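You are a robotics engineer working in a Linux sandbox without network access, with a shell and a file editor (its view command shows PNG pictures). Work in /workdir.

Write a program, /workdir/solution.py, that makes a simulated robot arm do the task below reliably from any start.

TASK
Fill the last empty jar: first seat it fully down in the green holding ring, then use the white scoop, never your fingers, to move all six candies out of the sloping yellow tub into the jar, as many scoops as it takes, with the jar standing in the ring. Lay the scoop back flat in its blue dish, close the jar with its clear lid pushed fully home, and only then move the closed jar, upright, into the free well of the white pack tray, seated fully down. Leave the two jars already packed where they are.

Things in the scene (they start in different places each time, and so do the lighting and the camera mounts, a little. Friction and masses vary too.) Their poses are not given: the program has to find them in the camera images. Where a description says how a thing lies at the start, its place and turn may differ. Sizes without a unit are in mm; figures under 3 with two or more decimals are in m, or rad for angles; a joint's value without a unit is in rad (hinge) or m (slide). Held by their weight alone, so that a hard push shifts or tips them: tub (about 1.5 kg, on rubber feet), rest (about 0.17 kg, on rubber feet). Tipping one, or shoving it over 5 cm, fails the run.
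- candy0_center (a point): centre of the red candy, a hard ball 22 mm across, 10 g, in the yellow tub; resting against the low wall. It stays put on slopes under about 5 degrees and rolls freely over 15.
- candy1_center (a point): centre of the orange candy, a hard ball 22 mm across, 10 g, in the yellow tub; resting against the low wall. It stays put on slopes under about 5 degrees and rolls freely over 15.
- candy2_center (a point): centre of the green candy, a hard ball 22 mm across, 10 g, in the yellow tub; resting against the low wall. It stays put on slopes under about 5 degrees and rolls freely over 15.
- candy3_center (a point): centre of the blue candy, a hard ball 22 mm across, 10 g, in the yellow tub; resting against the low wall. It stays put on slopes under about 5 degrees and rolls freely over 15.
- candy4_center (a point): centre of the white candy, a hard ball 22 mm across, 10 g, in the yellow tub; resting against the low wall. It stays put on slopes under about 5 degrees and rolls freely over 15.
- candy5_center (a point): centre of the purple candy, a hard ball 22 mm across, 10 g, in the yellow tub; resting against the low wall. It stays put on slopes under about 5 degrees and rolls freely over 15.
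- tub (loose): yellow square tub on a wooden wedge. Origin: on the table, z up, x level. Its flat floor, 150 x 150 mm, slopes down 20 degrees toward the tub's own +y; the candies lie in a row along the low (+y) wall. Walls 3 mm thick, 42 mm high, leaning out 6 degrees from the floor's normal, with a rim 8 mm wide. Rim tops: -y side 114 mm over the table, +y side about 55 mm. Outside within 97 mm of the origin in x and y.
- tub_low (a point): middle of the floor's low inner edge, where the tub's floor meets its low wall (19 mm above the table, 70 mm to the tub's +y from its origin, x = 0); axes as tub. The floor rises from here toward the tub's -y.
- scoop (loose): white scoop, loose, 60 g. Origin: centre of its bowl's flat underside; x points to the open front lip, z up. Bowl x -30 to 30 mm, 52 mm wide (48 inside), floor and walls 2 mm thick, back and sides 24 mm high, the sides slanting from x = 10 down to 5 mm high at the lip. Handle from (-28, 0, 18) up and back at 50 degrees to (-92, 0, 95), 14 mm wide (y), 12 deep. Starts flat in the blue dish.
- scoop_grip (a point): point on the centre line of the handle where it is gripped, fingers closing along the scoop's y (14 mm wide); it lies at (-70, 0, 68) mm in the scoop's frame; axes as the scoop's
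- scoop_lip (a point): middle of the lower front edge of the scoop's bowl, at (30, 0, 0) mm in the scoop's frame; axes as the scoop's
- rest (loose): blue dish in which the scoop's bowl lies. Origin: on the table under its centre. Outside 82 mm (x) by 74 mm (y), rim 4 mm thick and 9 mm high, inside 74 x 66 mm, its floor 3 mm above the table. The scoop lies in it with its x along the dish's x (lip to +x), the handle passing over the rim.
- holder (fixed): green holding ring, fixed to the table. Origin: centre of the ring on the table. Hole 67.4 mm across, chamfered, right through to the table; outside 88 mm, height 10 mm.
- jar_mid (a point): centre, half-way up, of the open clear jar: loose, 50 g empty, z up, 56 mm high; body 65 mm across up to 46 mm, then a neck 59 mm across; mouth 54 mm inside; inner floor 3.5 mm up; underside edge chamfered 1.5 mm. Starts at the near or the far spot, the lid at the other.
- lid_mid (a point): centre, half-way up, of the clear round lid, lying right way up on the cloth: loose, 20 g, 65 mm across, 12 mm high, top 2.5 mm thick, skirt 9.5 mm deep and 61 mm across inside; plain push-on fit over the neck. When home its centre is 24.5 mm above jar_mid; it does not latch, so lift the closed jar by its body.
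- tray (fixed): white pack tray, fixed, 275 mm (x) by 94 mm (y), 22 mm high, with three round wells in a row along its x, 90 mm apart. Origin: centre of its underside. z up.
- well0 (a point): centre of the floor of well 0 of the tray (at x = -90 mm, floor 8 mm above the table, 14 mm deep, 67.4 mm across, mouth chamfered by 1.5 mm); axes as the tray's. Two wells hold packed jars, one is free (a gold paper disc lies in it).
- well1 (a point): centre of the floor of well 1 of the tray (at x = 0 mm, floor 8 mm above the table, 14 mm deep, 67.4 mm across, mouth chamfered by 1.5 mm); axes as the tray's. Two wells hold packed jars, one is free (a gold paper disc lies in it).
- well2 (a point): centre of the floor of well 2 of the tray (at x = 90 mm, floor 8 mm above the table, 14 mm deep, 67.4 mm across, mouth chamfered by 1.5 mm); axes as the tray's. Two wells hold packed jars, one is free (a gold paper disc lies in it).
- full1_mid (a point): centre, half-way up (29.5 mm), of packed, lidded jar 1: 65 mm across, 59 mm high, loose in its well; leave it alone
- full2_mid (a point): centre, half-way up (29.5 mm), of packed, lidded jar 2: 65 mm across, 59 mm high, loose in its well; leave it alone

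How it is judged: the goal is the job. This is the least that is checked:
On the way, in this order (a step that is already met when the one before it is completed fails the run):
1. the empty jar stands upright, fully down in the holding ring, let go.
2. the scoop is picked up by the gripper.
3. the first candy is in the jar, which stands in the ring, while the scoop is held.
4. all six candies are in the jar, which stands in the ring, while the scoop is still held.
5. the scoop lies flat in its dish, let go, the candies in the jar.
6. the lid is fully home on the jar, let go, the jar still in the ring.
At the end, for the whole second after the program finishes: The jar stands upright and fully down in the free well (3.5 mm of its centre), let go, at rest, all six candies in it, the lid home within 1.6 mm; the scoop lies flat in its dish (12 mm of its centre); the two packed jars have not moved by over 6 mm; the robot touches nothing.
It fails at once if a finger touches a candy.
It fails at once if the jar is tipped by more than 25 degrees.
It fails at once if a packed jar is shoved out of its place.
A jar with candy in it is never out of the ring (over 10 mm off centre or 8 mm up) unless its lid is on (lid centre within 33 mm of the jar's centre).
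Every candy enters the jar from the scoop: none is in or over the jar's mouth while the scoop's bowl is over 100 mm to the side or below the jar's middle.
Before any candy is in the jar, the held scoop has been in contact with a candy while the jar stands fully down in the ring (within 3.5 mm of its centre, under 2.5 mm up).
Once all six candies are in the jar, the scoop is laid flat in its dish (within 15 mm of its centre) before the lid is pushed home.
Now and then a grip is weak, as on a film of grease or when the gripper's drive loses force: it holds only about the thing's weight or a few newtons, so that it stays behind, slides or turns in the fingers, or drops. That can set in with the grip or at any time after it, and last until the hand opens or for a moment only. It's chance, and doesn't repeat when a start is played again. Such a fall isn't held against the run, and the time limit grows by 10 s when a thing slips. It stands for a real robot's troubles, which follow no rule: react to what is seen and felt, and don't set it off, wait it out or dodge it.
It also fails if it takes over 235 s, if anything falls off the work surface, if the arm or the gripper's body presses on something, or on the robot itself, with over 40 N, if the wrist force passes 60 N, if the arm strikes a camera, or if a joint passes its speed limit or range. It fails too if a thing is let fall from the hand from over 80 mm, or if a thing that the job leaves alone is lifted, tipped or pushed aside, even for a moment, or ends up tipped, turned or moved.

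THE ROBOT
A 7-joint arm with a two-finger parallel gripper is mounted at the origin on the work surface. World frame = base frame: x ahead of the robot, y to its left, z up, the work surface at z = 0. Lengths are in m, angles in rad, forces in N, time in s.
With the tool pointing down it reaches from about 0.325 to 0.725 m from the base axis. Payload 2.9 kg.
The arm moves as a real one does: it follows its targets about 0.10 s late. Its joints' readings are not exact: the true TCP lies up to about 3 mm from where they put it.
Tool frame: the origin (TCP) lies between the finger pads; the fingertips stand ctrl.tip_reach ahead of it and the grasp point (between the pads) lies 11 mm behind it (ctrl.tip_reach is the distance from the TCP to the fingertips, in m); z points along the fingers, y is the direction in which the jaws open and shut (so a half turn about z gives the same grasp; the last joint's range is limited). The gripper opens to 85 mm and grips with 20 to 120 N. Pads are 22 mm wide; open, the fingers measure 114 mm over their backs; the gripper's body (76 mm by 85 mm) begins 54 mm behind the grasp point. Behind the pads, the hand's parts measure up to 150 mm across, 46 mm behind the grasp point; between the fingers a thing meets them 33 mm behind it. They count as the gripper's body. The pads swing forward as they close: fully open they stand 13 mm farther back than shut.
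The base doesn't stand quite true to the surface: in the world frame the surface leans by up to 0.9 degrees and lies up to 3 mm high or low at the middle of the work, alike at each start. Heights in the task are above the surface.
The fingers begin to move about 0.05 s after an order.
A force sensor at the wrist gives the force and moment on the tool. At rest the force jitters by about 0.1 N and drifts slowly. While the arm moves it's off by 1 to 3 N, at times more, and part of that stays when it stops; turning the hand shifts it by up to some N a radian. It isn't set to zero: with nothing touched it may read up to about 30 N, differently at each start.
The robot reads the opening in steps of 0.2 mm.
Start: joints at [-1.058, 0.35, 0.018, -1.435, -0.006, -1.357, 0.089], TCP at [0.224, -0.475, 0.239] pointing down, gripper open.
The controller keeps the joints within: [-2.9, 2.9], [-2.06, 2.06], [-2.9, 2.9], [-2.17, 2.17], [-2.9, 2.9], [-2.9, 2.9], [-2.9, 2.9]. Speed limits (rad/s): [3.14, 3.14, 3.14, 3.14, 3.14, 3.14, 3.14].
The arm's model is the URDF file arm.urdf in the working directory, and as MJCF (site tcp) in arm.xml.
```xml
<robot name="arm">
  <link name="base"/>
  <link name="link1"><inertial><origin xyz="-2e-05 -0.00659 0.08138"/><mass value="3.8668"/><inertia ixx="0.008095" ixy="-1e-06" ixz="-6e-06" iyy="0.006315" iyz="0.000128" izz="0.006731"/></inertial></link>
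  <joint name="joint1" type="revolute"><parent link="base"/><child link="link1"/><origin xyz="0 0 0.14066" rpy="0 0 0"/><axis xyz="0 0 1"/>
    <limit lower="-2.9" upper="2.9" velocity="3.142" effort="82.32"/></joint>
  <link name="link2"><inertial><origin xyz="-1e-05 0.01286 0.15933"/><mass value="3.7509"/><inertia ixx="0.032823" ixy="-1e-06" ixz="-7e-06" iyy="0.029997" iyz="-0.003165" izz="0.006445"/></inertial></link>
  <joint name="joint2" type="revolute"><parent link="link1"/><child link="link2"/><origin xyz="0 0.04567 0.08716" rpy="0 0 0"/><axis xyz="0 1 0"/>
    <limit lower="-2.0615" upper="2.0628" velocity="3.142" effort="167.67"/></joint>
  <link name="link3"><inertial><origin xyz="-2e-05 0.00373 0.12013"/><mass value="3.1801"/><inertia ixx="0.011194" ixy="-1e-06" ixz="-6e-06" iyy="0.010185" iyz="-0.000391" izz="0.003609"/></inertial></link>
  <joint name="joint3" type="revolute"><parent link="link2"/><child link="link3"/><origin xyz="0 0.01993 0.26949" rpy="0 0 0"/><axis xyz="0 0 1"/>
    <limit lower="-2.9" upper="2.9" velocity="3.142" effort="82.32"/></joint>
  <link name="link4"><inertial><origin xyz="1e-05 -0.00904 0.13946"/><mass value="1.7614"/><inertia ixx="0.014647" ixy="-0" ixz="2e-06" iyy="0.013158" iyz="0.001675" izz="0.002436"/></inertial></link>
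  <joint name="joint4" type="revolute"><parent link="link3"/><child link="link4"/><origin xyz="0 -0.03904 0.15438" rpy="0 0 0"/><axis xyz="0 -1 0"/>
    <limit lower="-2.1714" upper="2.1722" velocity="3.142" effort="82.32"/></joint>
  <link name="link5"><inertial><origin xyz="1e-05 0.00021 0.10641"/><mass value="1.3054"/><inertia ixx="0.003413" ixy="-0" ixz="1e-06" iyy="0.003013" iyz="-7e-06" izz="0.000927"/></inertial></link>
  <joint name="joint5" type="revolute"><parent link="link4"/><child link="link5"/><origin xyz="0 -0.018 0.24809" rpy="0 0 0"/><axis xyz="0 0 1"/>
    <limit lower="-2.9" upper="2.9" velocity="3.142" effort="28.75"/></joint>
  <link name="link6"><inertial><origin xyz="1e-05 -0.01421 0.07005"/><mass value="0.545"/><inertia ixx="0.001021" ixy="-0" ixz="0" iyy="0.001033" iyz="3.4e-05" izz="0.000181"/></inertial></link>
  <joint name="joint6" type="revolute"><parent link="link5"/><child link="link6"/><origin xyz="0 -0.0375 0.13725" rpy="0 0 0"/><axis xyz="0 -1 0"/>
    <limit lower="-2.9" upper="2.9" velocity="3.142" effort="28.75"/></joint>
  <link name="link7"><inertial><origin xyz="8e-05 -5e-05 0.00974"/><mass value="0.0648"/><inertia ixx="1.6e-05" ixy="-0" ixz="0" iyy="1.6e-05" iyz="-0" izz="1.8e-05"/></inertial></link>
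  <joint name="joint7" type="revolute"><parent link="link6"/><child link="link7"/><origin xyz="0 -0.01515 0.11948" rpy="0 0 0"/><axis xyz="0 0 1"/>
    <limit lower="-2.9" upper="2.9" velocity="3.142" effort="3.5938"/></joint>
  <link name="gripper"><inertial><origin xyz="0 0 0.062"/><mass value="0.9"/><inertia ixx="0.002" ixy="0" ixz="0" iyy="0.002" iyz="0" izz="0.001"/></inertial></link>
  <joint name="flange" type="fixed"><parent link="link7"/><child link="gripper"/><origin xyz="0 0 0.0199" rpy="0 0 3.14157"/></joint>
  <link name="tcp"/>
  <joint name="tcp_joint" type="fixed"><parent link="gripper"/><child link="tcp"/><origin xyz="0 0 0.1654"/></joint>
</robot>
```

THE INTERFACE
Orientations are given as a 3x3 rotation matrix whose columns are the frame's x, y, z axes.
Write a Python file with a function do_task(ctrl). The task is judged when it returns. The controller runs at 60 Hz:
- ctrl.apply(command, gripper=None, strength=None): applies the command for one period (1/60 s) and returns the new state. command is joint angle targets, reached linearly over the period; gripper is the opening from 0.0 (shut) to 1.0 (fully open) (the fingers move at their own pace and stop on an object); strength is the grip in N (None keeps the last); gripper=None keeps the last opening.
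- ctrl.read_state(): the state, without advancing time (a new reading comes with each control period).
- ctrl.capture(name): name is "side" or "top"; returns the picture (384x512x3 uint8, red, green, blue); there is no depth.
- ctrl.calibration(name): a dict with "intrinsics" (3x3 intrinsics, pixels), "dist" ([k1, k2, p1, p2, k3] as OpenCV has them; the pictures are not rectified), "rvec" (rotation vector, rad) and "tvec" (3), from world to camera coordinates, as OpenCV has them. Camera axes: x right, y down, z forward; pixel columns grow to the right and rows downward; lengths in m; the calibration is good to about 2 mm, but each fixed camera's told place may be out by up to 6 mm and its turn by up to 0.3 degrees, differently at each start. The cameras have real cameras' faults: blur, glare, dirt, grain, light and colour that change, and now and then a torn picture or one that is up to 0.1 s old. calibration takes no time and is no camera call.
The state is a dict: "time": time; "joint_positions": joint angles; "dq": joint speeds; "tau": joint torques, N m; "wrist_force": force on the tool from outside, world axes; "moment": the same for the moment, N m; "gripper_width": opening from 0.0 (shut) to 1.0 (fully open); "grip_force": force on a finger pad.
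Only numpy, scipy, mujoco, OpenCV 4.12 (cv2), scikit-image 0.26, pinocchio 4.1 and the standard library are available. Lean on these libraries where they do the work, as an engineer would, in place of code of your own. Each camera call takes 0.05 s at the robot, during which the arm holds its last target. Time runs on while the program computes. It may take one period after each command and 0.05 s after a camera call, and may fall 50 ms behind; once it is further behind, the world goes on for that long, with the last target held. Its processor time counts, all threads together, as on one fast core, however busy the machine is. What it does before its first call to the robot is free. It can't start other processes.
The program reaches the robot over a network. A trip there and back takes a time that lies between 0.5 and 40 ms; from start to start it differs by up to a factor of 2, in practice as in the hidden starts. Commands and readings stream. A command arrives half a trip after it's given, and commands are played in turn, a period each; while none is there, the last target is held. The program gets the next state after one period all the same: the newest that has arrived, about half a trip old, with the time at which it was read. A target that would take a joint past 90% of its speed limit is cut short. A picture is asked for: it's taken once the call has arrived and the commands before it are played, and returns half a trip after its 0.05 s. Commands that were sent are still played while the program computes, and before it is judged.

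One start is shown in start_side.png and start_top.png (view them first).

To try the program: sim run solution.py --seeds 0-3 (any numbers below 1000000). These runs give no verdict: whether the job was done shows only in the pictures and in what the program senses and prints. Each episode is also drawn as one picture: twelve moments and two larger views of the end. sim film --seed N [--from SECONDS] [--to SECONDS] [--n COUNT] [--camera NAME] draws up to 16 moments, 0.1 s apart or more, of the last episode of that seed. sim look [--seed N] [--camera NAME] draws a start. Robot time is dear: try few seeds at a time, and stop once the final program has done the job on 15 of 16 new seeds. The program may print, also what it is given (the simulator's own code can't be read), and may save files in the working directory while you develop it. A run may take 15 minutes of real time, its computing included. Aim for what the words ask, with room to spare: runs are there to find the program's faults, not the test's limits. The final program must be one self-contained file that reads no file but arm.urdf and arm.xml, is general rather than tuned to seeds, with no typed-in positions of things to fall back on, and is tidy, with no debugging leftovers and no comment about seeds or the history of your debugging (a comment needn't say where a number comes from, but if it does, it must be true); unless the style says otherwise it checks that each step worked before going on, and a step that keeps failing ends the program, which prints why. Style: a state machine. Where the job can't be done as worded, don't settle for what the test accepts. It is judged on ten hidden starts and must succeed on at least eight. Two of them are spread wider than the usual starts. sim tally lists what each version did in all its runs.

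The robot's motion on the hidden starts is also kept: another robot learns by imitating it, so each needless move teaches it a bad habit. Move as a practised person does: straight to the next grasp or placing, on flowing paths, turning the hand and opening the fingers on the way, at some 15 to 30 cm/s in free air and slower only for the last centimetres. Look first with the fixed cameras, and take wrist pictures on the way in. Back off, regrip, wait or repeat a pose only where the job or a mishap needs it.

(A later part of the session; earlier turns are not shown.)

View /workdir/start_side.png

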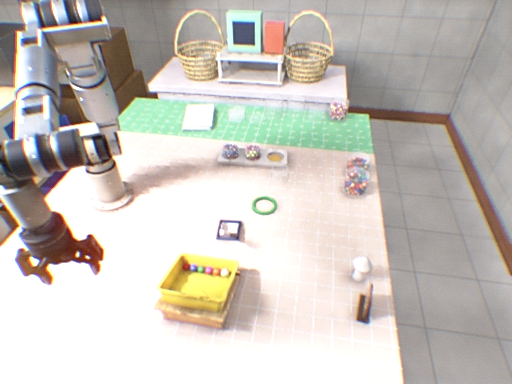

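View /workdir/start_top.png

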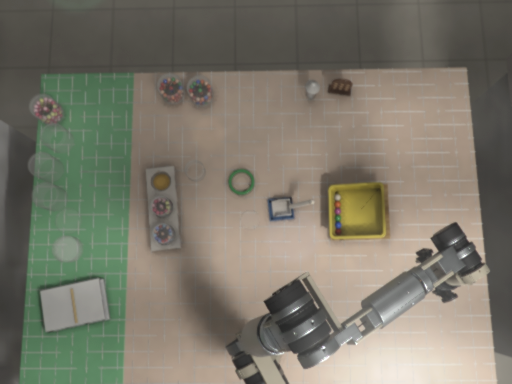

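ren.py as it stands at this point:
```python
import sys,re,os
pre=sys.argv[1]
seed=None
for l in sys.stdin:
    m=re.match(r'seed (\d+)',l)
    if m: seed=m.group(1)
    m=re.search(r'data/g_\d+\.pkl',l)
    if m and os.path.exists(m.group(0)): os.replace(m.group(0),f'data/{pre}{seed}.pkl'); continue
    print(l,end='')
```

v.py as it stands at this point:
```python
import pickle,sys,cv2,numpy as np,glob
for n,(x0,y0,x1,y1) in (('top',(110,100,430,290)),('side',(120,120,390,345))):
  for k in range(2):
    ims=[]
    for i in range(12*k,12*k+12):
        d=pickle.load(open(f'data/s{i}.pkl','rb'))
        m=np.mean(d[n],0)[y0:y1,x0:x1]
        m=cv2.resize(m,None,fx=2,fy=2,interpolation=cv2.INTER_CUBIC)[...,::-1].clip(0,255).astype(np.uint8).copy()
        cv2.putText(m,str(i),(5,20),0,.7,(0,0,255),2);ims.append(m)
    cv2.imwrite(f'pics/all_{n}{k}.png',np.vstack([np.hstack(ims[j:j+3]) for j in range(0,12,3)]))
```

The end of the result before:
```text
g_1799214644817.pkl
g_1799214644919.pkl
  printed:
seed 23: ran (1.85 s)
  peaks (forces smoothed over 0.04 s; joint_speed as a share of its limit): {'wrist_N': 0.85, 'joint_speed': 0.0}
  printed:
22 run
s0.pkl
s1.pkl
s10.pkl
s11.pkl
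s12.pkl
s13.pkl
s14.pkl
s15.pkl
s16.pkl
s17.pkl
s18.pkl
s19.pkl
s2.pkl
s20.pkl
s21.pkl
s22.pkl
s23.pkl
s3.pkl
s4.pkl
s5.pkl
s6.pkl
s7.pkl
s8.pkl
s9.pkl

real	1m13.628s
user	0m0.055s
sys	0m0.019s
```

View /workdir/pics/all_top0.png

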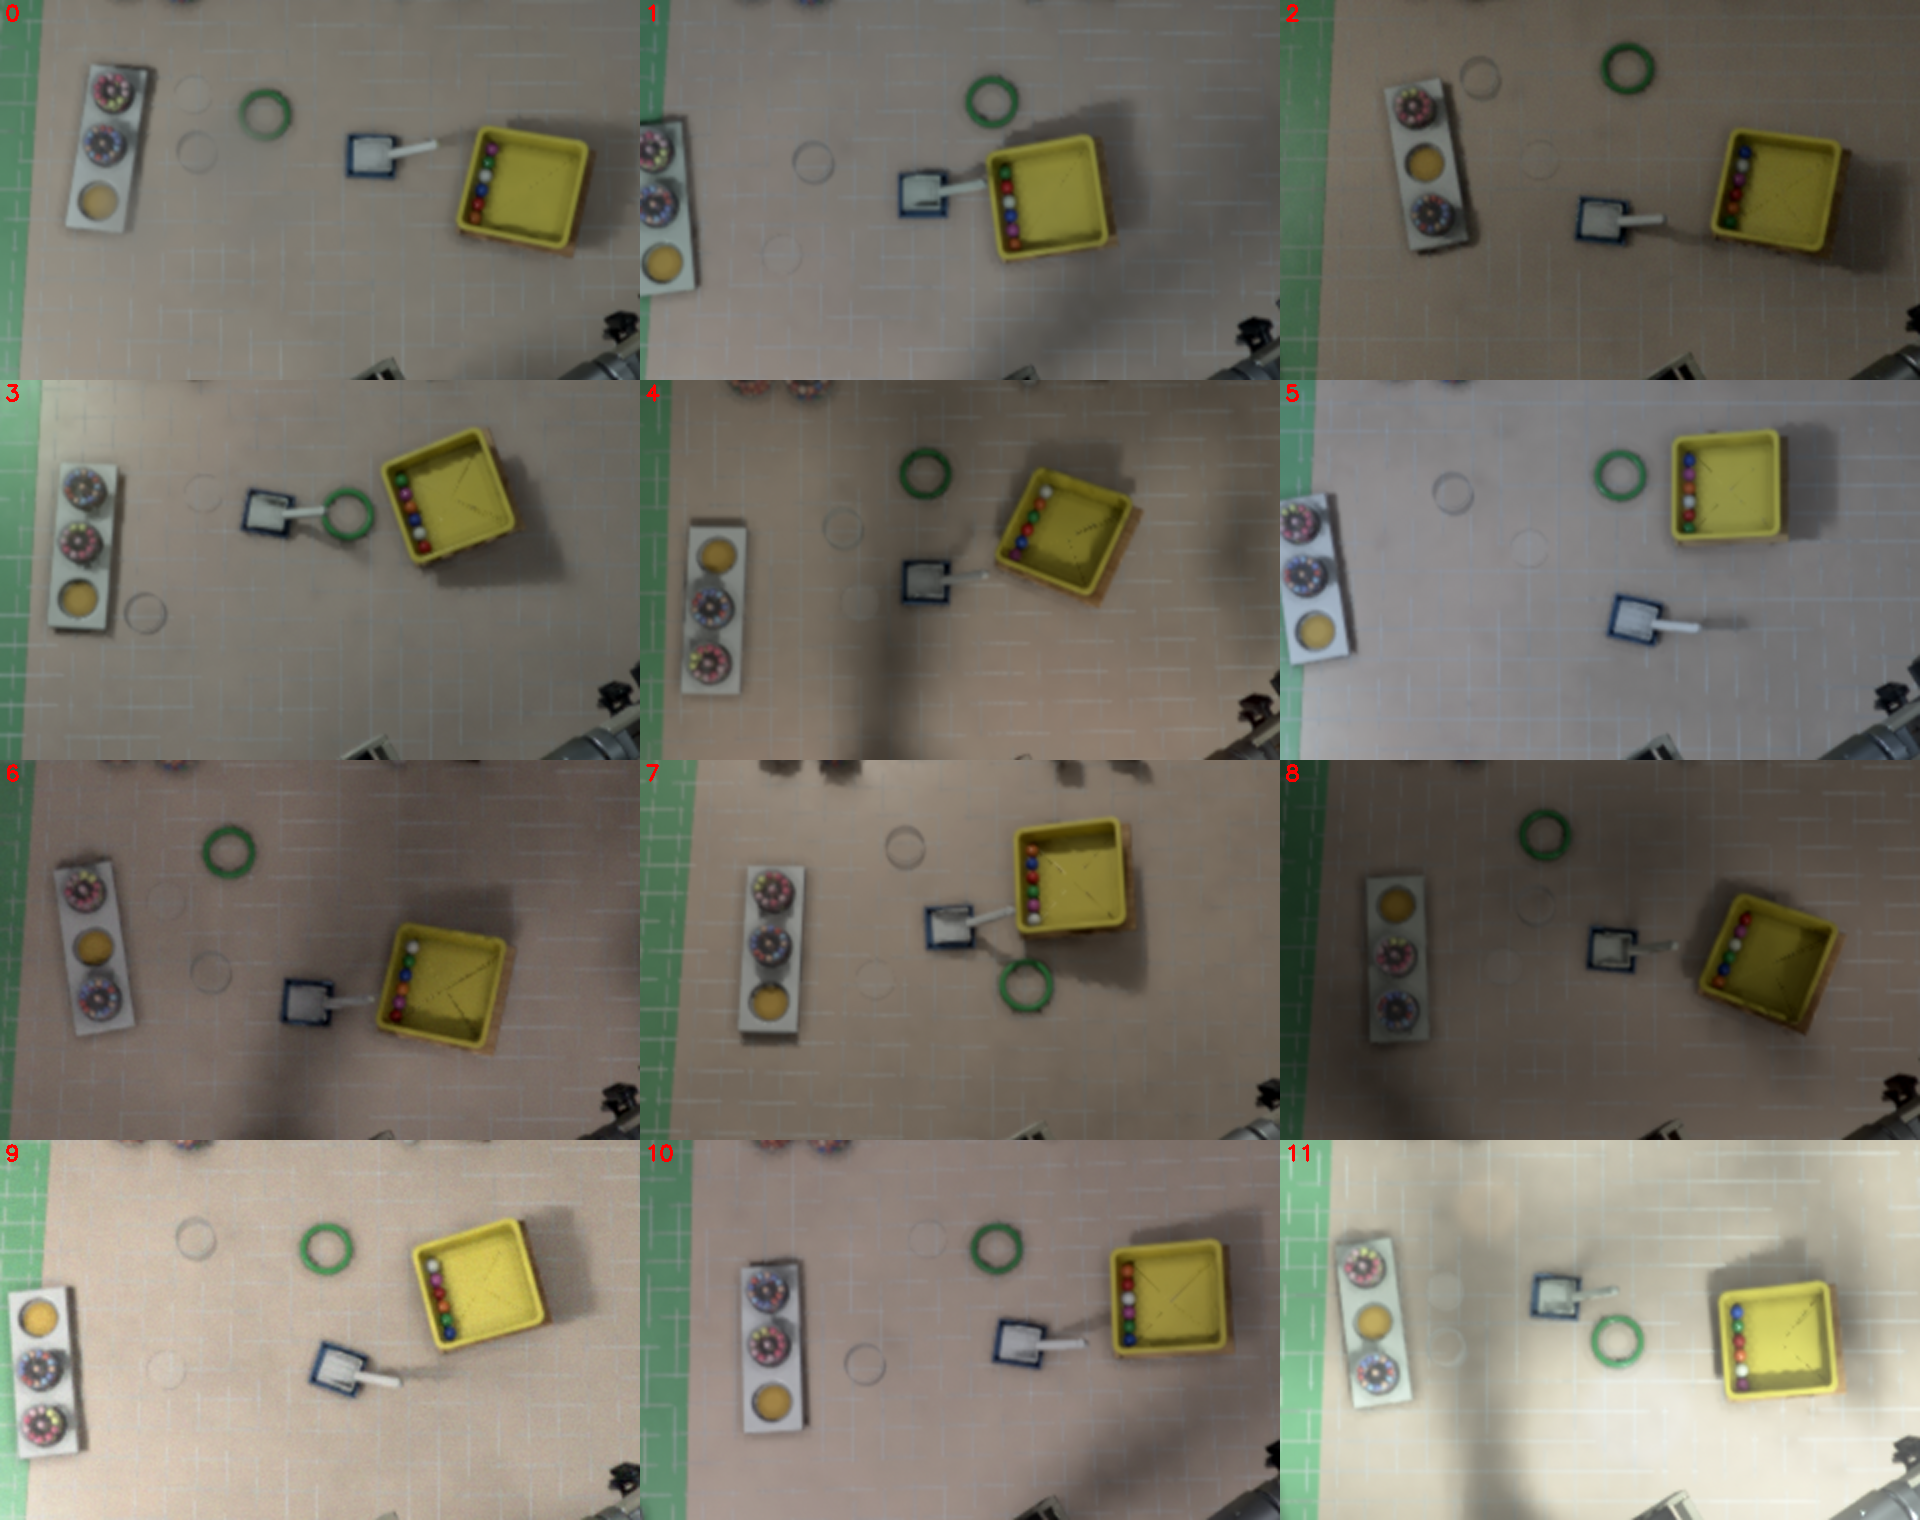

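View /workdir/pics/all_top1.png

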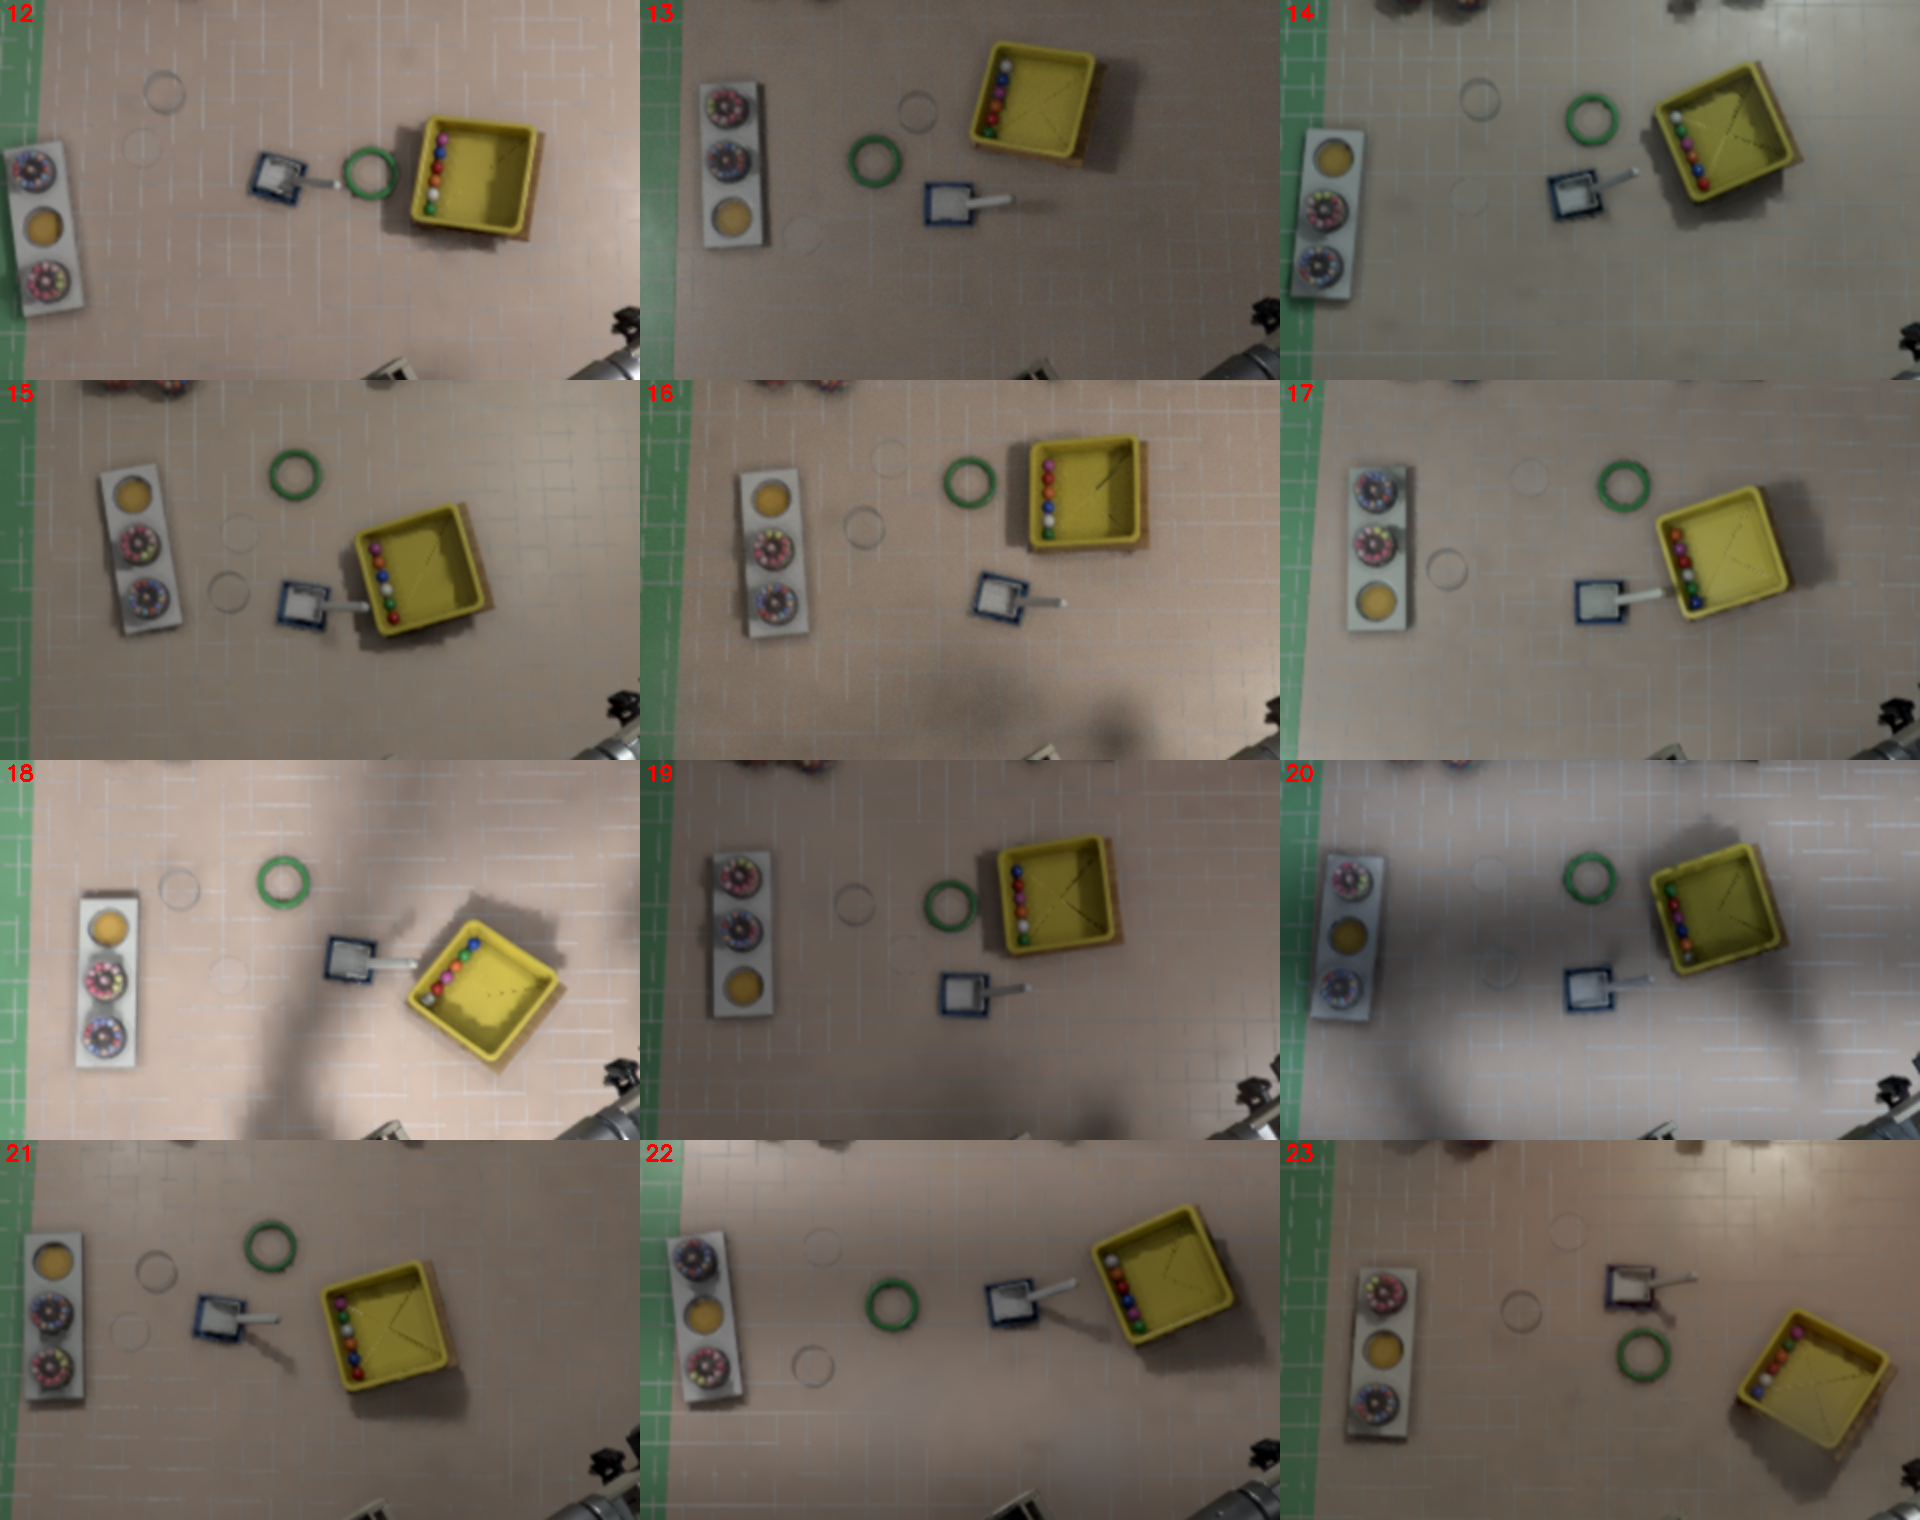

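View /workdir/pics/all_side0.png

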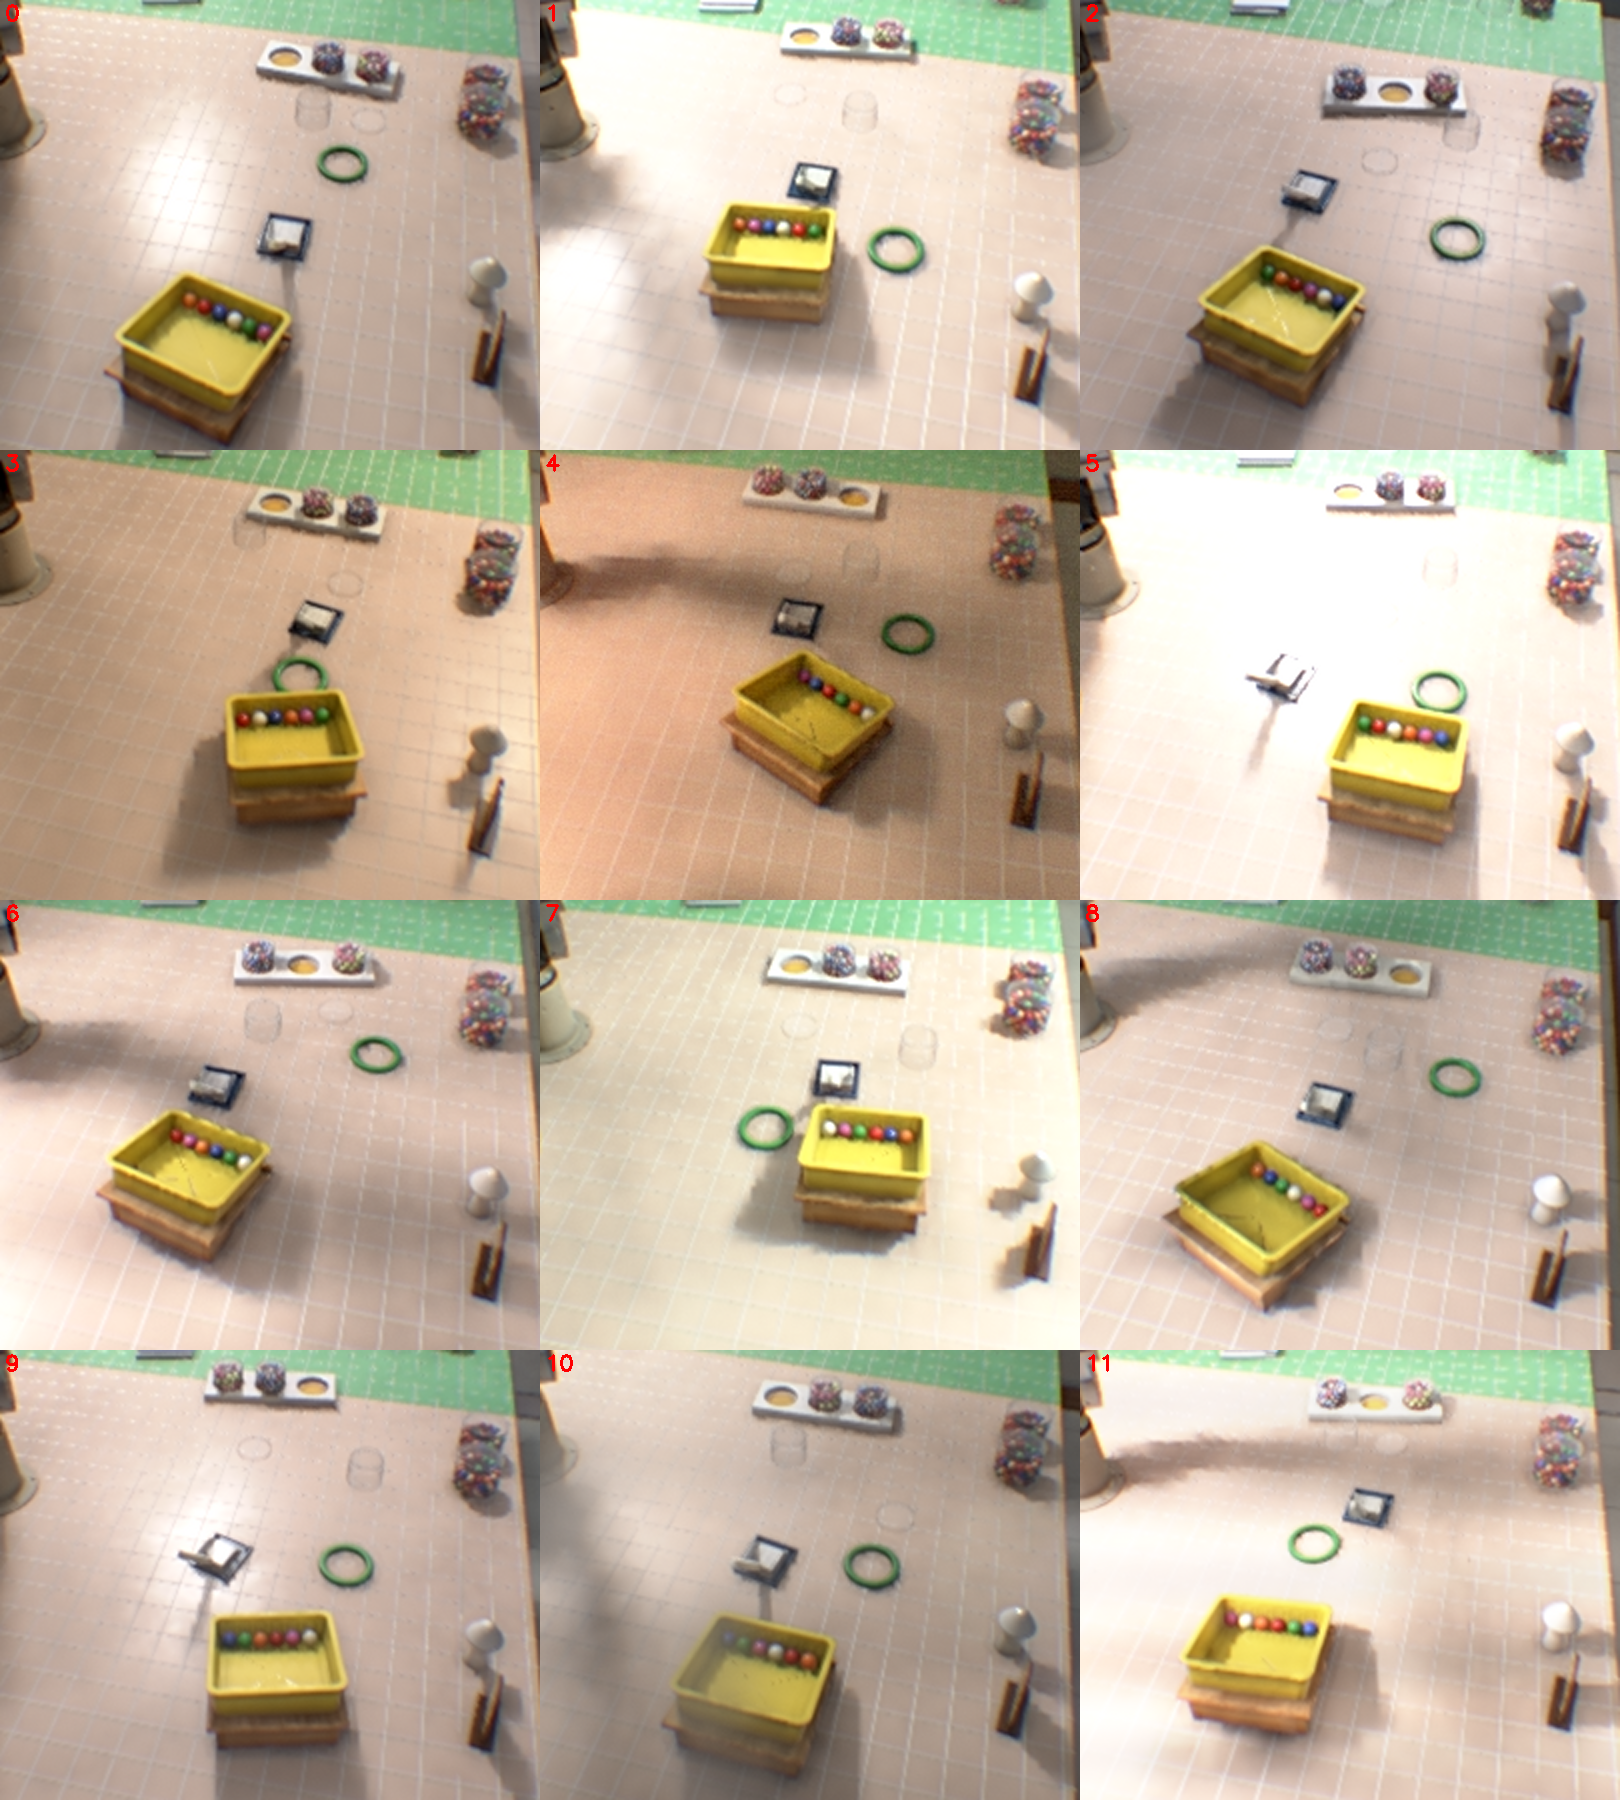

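```bash
cd /workdir; cat > v2.py <<'E'
import pickle,sys,cv2,numpy as np,glob
def ortho(img,c,z,res=0.0015):
    xs=np.arange(.72,.28,-res);ys=np.arange(.40,-.1,-res)
    P=np.stack(np.broadcast_arrays(xs[:,None],ys[None],z),-1).reshape(-1,3)
    uv=cv2.projectPoints(P,c['rvec'],c['tvec'],c['intrinsics'],c['dist'])[0].reshape(len(xs),len(ys),2).astype(np.float32)
    return cv2.remap(img.astype(np.float32),uv,None,cv2.INTER_CUBIC)
for n in ('top','side'):
    ims=[]
    for i in range(24):
        d=pickle.load(open(f'data/s{i}.pkl','rb'))
        g=np.log(np.mean(d[n][:4],0).mean(2)+5).astype(np.float32)
        g=cv2.GaussianBlur(g,(0,0),.6)-cv2.GaussianBlur(g,(0,0),4)
        m=(128+ortho(g,d['cal'][n],0.006)*3000).clip(0,255).astype(np.uint8)
        cv2.putText(m,str(i),(5,20),0,.7,255,2);ims.append(m)
        print(n,i,np.std(np.array(d[n],float)[:,150:250,200:300],0).mean().round(2),end='; ')
    cv2.imwrite(f'pics/hp_{n}.png',np.vstack([np.hstack(ims[j:j+6]) for j in range(0,24,6)]))
E
python3 v2.py
```

View /workdir/pics/hp_top.png

View /workdir/pics/hp_side.png

```text
top 0 0.31; top 1 0.35; top 2 1.9; top 3 0.64; top 4 3.22; top 5 0.24; top 6 2.26; top 7 0.35; top 8 2.44; top 9 3.35; top 10 0.61; top 11 17.15; top 12 0.65; top 13 1.86; top 14 11.27; top 15 0.5; top 16 1.94; top 17 2.01; top 18 0.58; top 19 0.27; top 20 7.71; top 21 0.52; top 22 6.09; top 23 0.26; side 0 1.41; side 1 3.27; side 2 1.41; side 3 1.39; side 4 4.53; side 5 0.18; side 6 3.67; side 7 1.59; side 8 1.02; side 9 1.37; side 10 8.83; side 11 20.5; side 12 5.24; side 13 1.48; side 14 1.94; side 15 1.61; side 16 1.48; side 17 4.21; side 18 1.27; side 19 2.52; side 20 0.99; side 21 5.28; side 22 2.79; side 23 1.81;
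```

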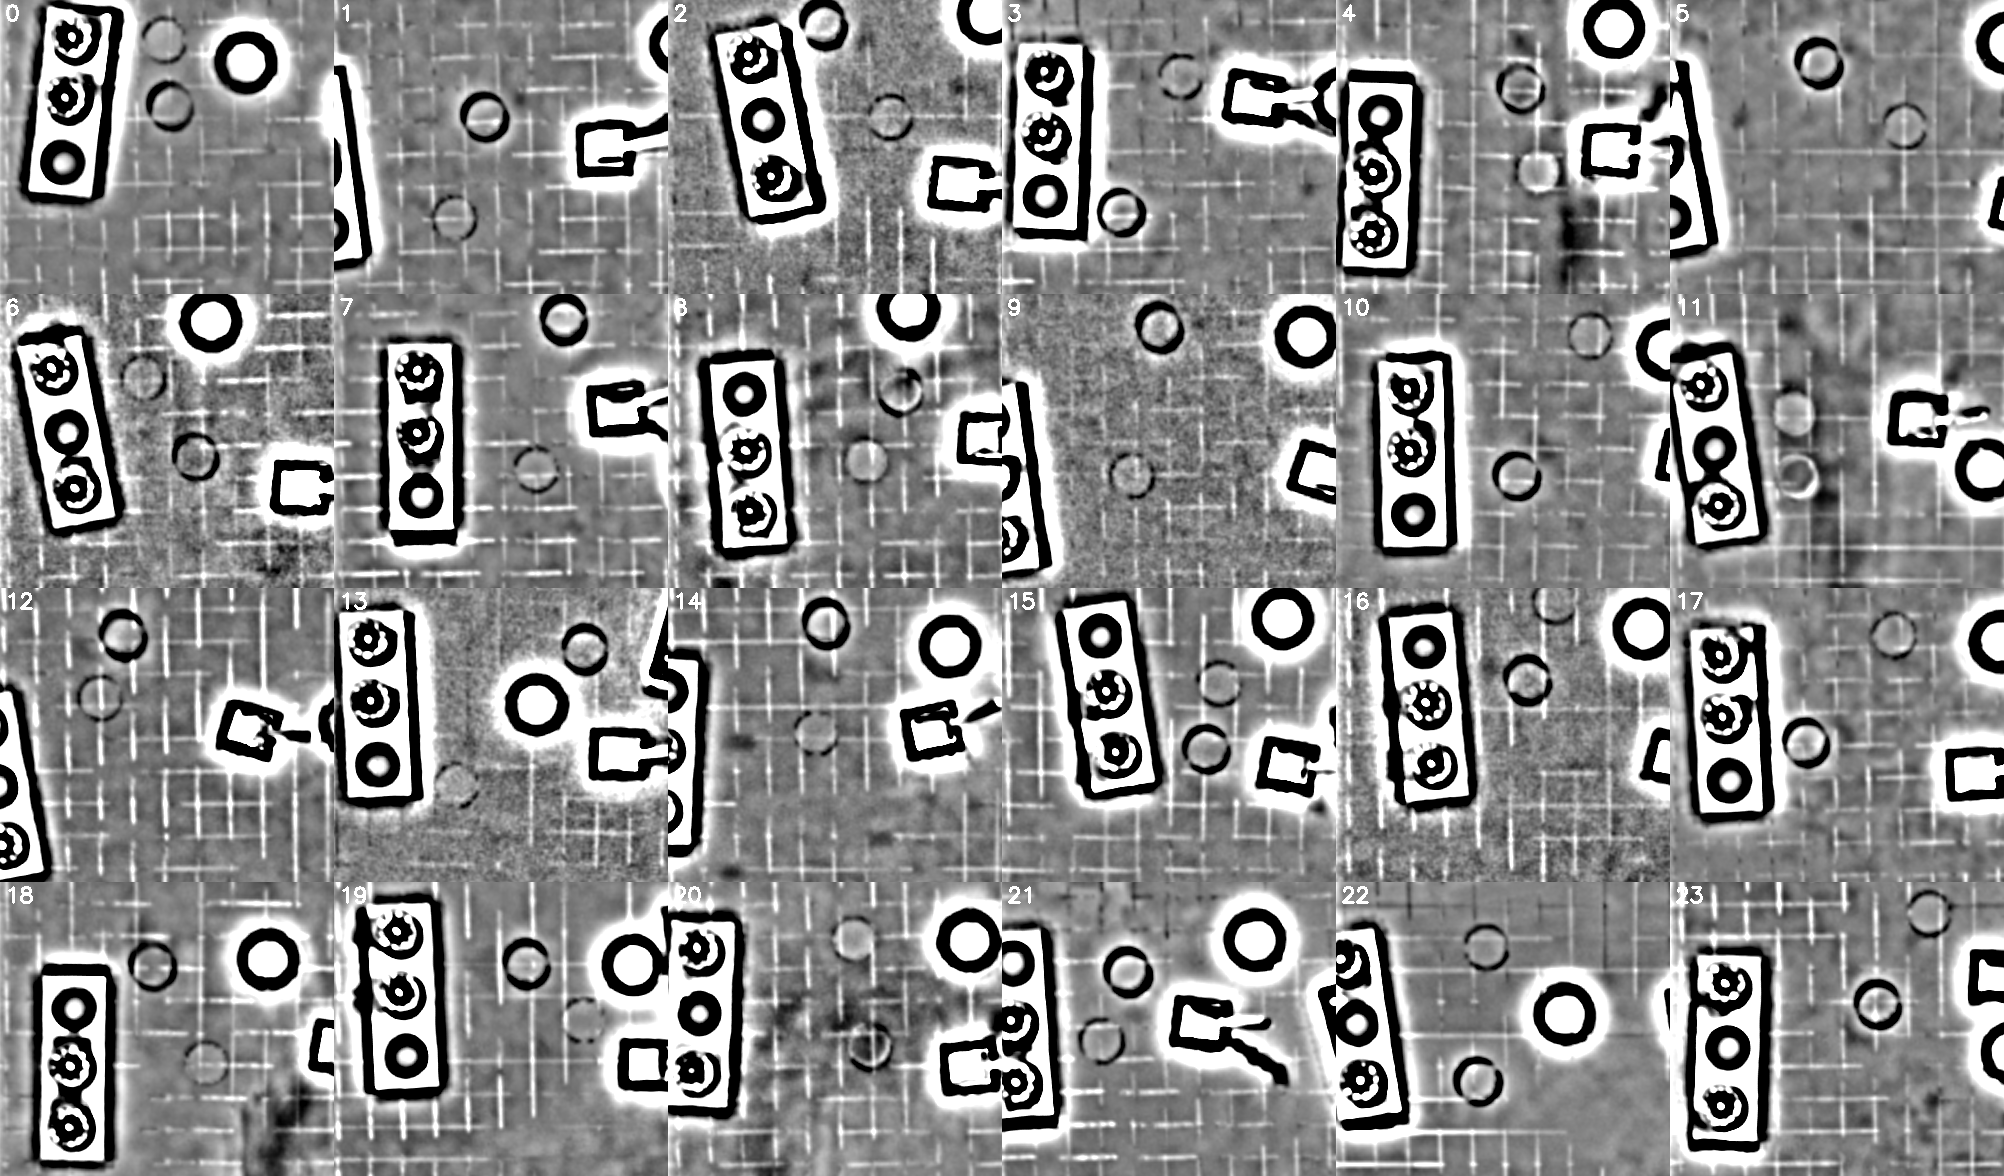

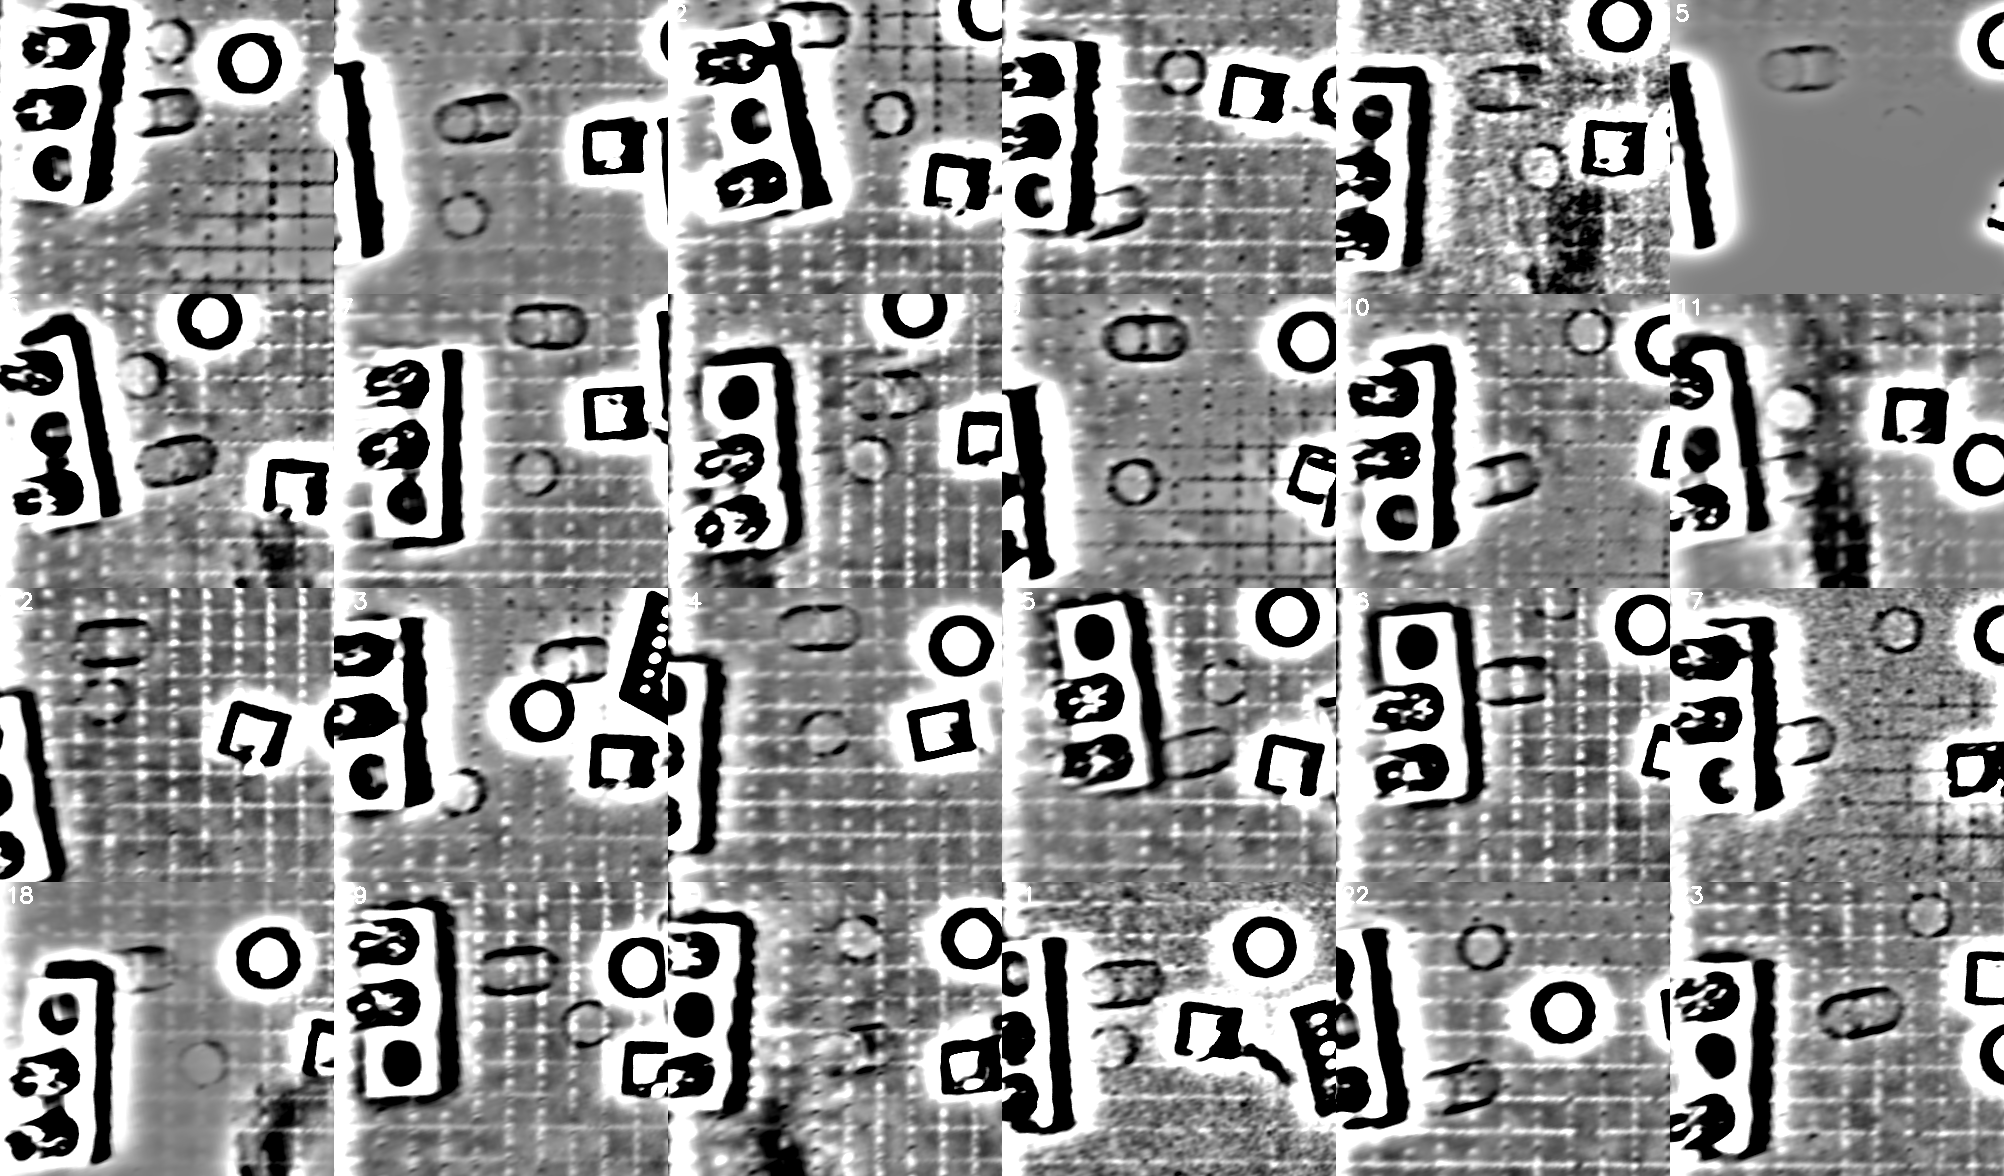

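```bash
cd /workdir; cat > probe.py <<'E'
import numpy as np, pickle, mujoco
from scipy.spatial.transform import Rotation as Rot
m=mujoco.MjModel.from_xml_path('arm.xml');d=mujoco.MjData(m)
def fk(q):
    d.qpos[:]=q;mujoco.mj_kinematics(m,d);mujoco.mj_comPos(m,d)
    return d.site_xpos[0].copy(),d.site_xmat[0].reshape(3,3).copy()
def ik(q,p,R):
    q=q.copy();J=np.zeros((6,7));W=np.diag([1,1,.02,1,1,1,1.])
    for i in range(3):
        p0,R0=fk(q);mujoco.mj_jacSite(m,d,J[:3],J[3:],0)
        e=np.r_[p-p0,Rot.from_matrix(R@R0.T).as_rotvec()]
        q+=W@J.T@np.linalg.solve(J@W@J.T+1e-6*np.eye(6),e)
    return q
def RR(yaw,pitch): return Rot.from_euler('ZYX',[yaw,pitch,np.pi]).as_matrix()
def do_task(ctrl):
    D={'cal':{n:ctrl.calibration(n) for n in ('side','top')},'log':[],'shots':[],'marks':[]}
    s=ctrl.read_state();q=s['joint_positions'].copy();p,R=fk(q);print(p,R)
    x=np.r_[p,np.arctan2(R[1,0],R[0,0]),0]
    def tick(xx,g=None,st=None):
        nonlocal q,s,x
        x=np.array(xx,float);q=ik(q,x[:3],RR(*x[3:]));s=ctrl.apply(q,g,st)
        D['log'].append(np.r_[s['time'],x[:3],fk(s['joint_positions'])[0],s['wrist_force'],s['moment'],s['gripper_width'],s['grip_force'],q,s['joint_positions']])
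    def go(t,T,g=None):
        a=x.copy();n=int(T*60)
        for i in range(1,n+1):
            u=i/n;tick(a+(np.array(t)-a)*(10*u**3-15*u**4+6*u**5),g)
    def shot():
        D['shots'].append((dict(s),ctrl.capture('side'),ctrl.capture('top')))
    def touch(v):
        f0=np.mean([l[9] for l in D['log'][-6:]]);t0=s['time']
        while s['wrist_force'][2]-f0<3 and x[2]>-.005: tick(x-[0,0,v/60,0,0])
        pm=fk(s['joint_positions'])[0];print('touch',pm.round(4),x[:3].round(4));D['marks'].append((t0,s['time']))
        go(x,.5);print(s['wrist_force'][2]-f0,fk(s['joint_positions'])[0].round(4));shot()
    shot()
    Y=np.pi/2 if x[3]>0 else -np.pi/2
    go([.42,-.1,.22,Y,0],2)
    first=True
    for (px,py,g,v) in ((.40,.05,0,.005),(.40,.05,.76,.01),(.36,.3,0,.01),(.68,.0,0,.015),(.68,-.25,0,.005),(.34,-.15,0,.005)):
        go([px,py,.2 if g==0 else .08,Y,0],1.5,g);go([px,py,.08,Y,0],.8);go(x,.3);shot()
        go([px,py,.018,Y,0],.8);go(x,.4);touch(v);go([px,py,.08 if first else .2,Y,0],1);first=False
    go([.45,.1,.15,Y,0],1.5,1);go(x,.5);shot()
    go([.45,.1,.15,Y+.7,0],1);go(x,.5);shot()
    go([.45,.1,.15,Y+np.pi/2,0],1);go(x,.5);shot()
    go([.45,.1,.15,Y,.5],1.5);go(x,.5);shot()
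    f='data/g_1.pkl';print(f);pickle.dump(D,open(f,'wb'))
E
time sim run probe.py --seeds 0 | python3 ren.py p; python3 -c "import matplotlib; print(matplotlib.__version__)"
```

```text
seed 0: ran (54.18 s)
  peaks (forces smoothed over 0.04 s; joint_speed as a share of its limit): {'wrist_N': 14.63, 'joint_speed': 0.52}
  printed:
    [ 0.22483642 -0.47219126  0.23357725] [[ 4.24672295e-01 -9.05346888e-01  6.73929528e-04]
     [-9.05281820e-01 -4.24632596e-01  1.23282297e-02]
     [-1.08751519e-02 -5.84555374e-03 -9.99923777e-01]]
    touch [0.4    0.0499 0.0087] [0.4   0.05  0.008]
    8.21592871043329 [0.4    0.0499 0.0087]
    touch [0.4    0.0501 0.0026] [0.4    0.05   0.0015]
    13.969432994638947 [0.4    0.0502 0.0025]
    touch [0.3601 0.2999 0.0066] [0.36   0.3    0.0055]
    9.935171152646305 [0.3601 0.2999 0.0065]
    touch [6.8e-01 3.0e-04 6.4e-03] [0.68   0.     0.0047]
    7.691222629837016 [6.801e-01 3.000e-04 6.300e-03]
    touch [ 0.68   -0.2501  0.0088] [ 0.68   -0.25    0.0078]
    5.053646151276193 [ 0.68   -0.2501  0.0088]
    touch [ 0.3445 -0.1515  0.0113] [ 0.34   -0.15    0.0088]
    9.577667452581606 [ 0.3445 -0.1515  0.0112]
seed 0 drawn, picture: /workdir/pics/film_25_0.png
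1 run

real	1m38.286s
user	0m0.051s
sys	0m0.021s
Traceback (most recent call last):
  File "<string>", line 1, in <module>
    import matplotlib; print(matplotlib.__version__)
    ^^^^^^^^^^^^^^^^^
ModuleNotFoundError: No module named 'matplotlib'
```

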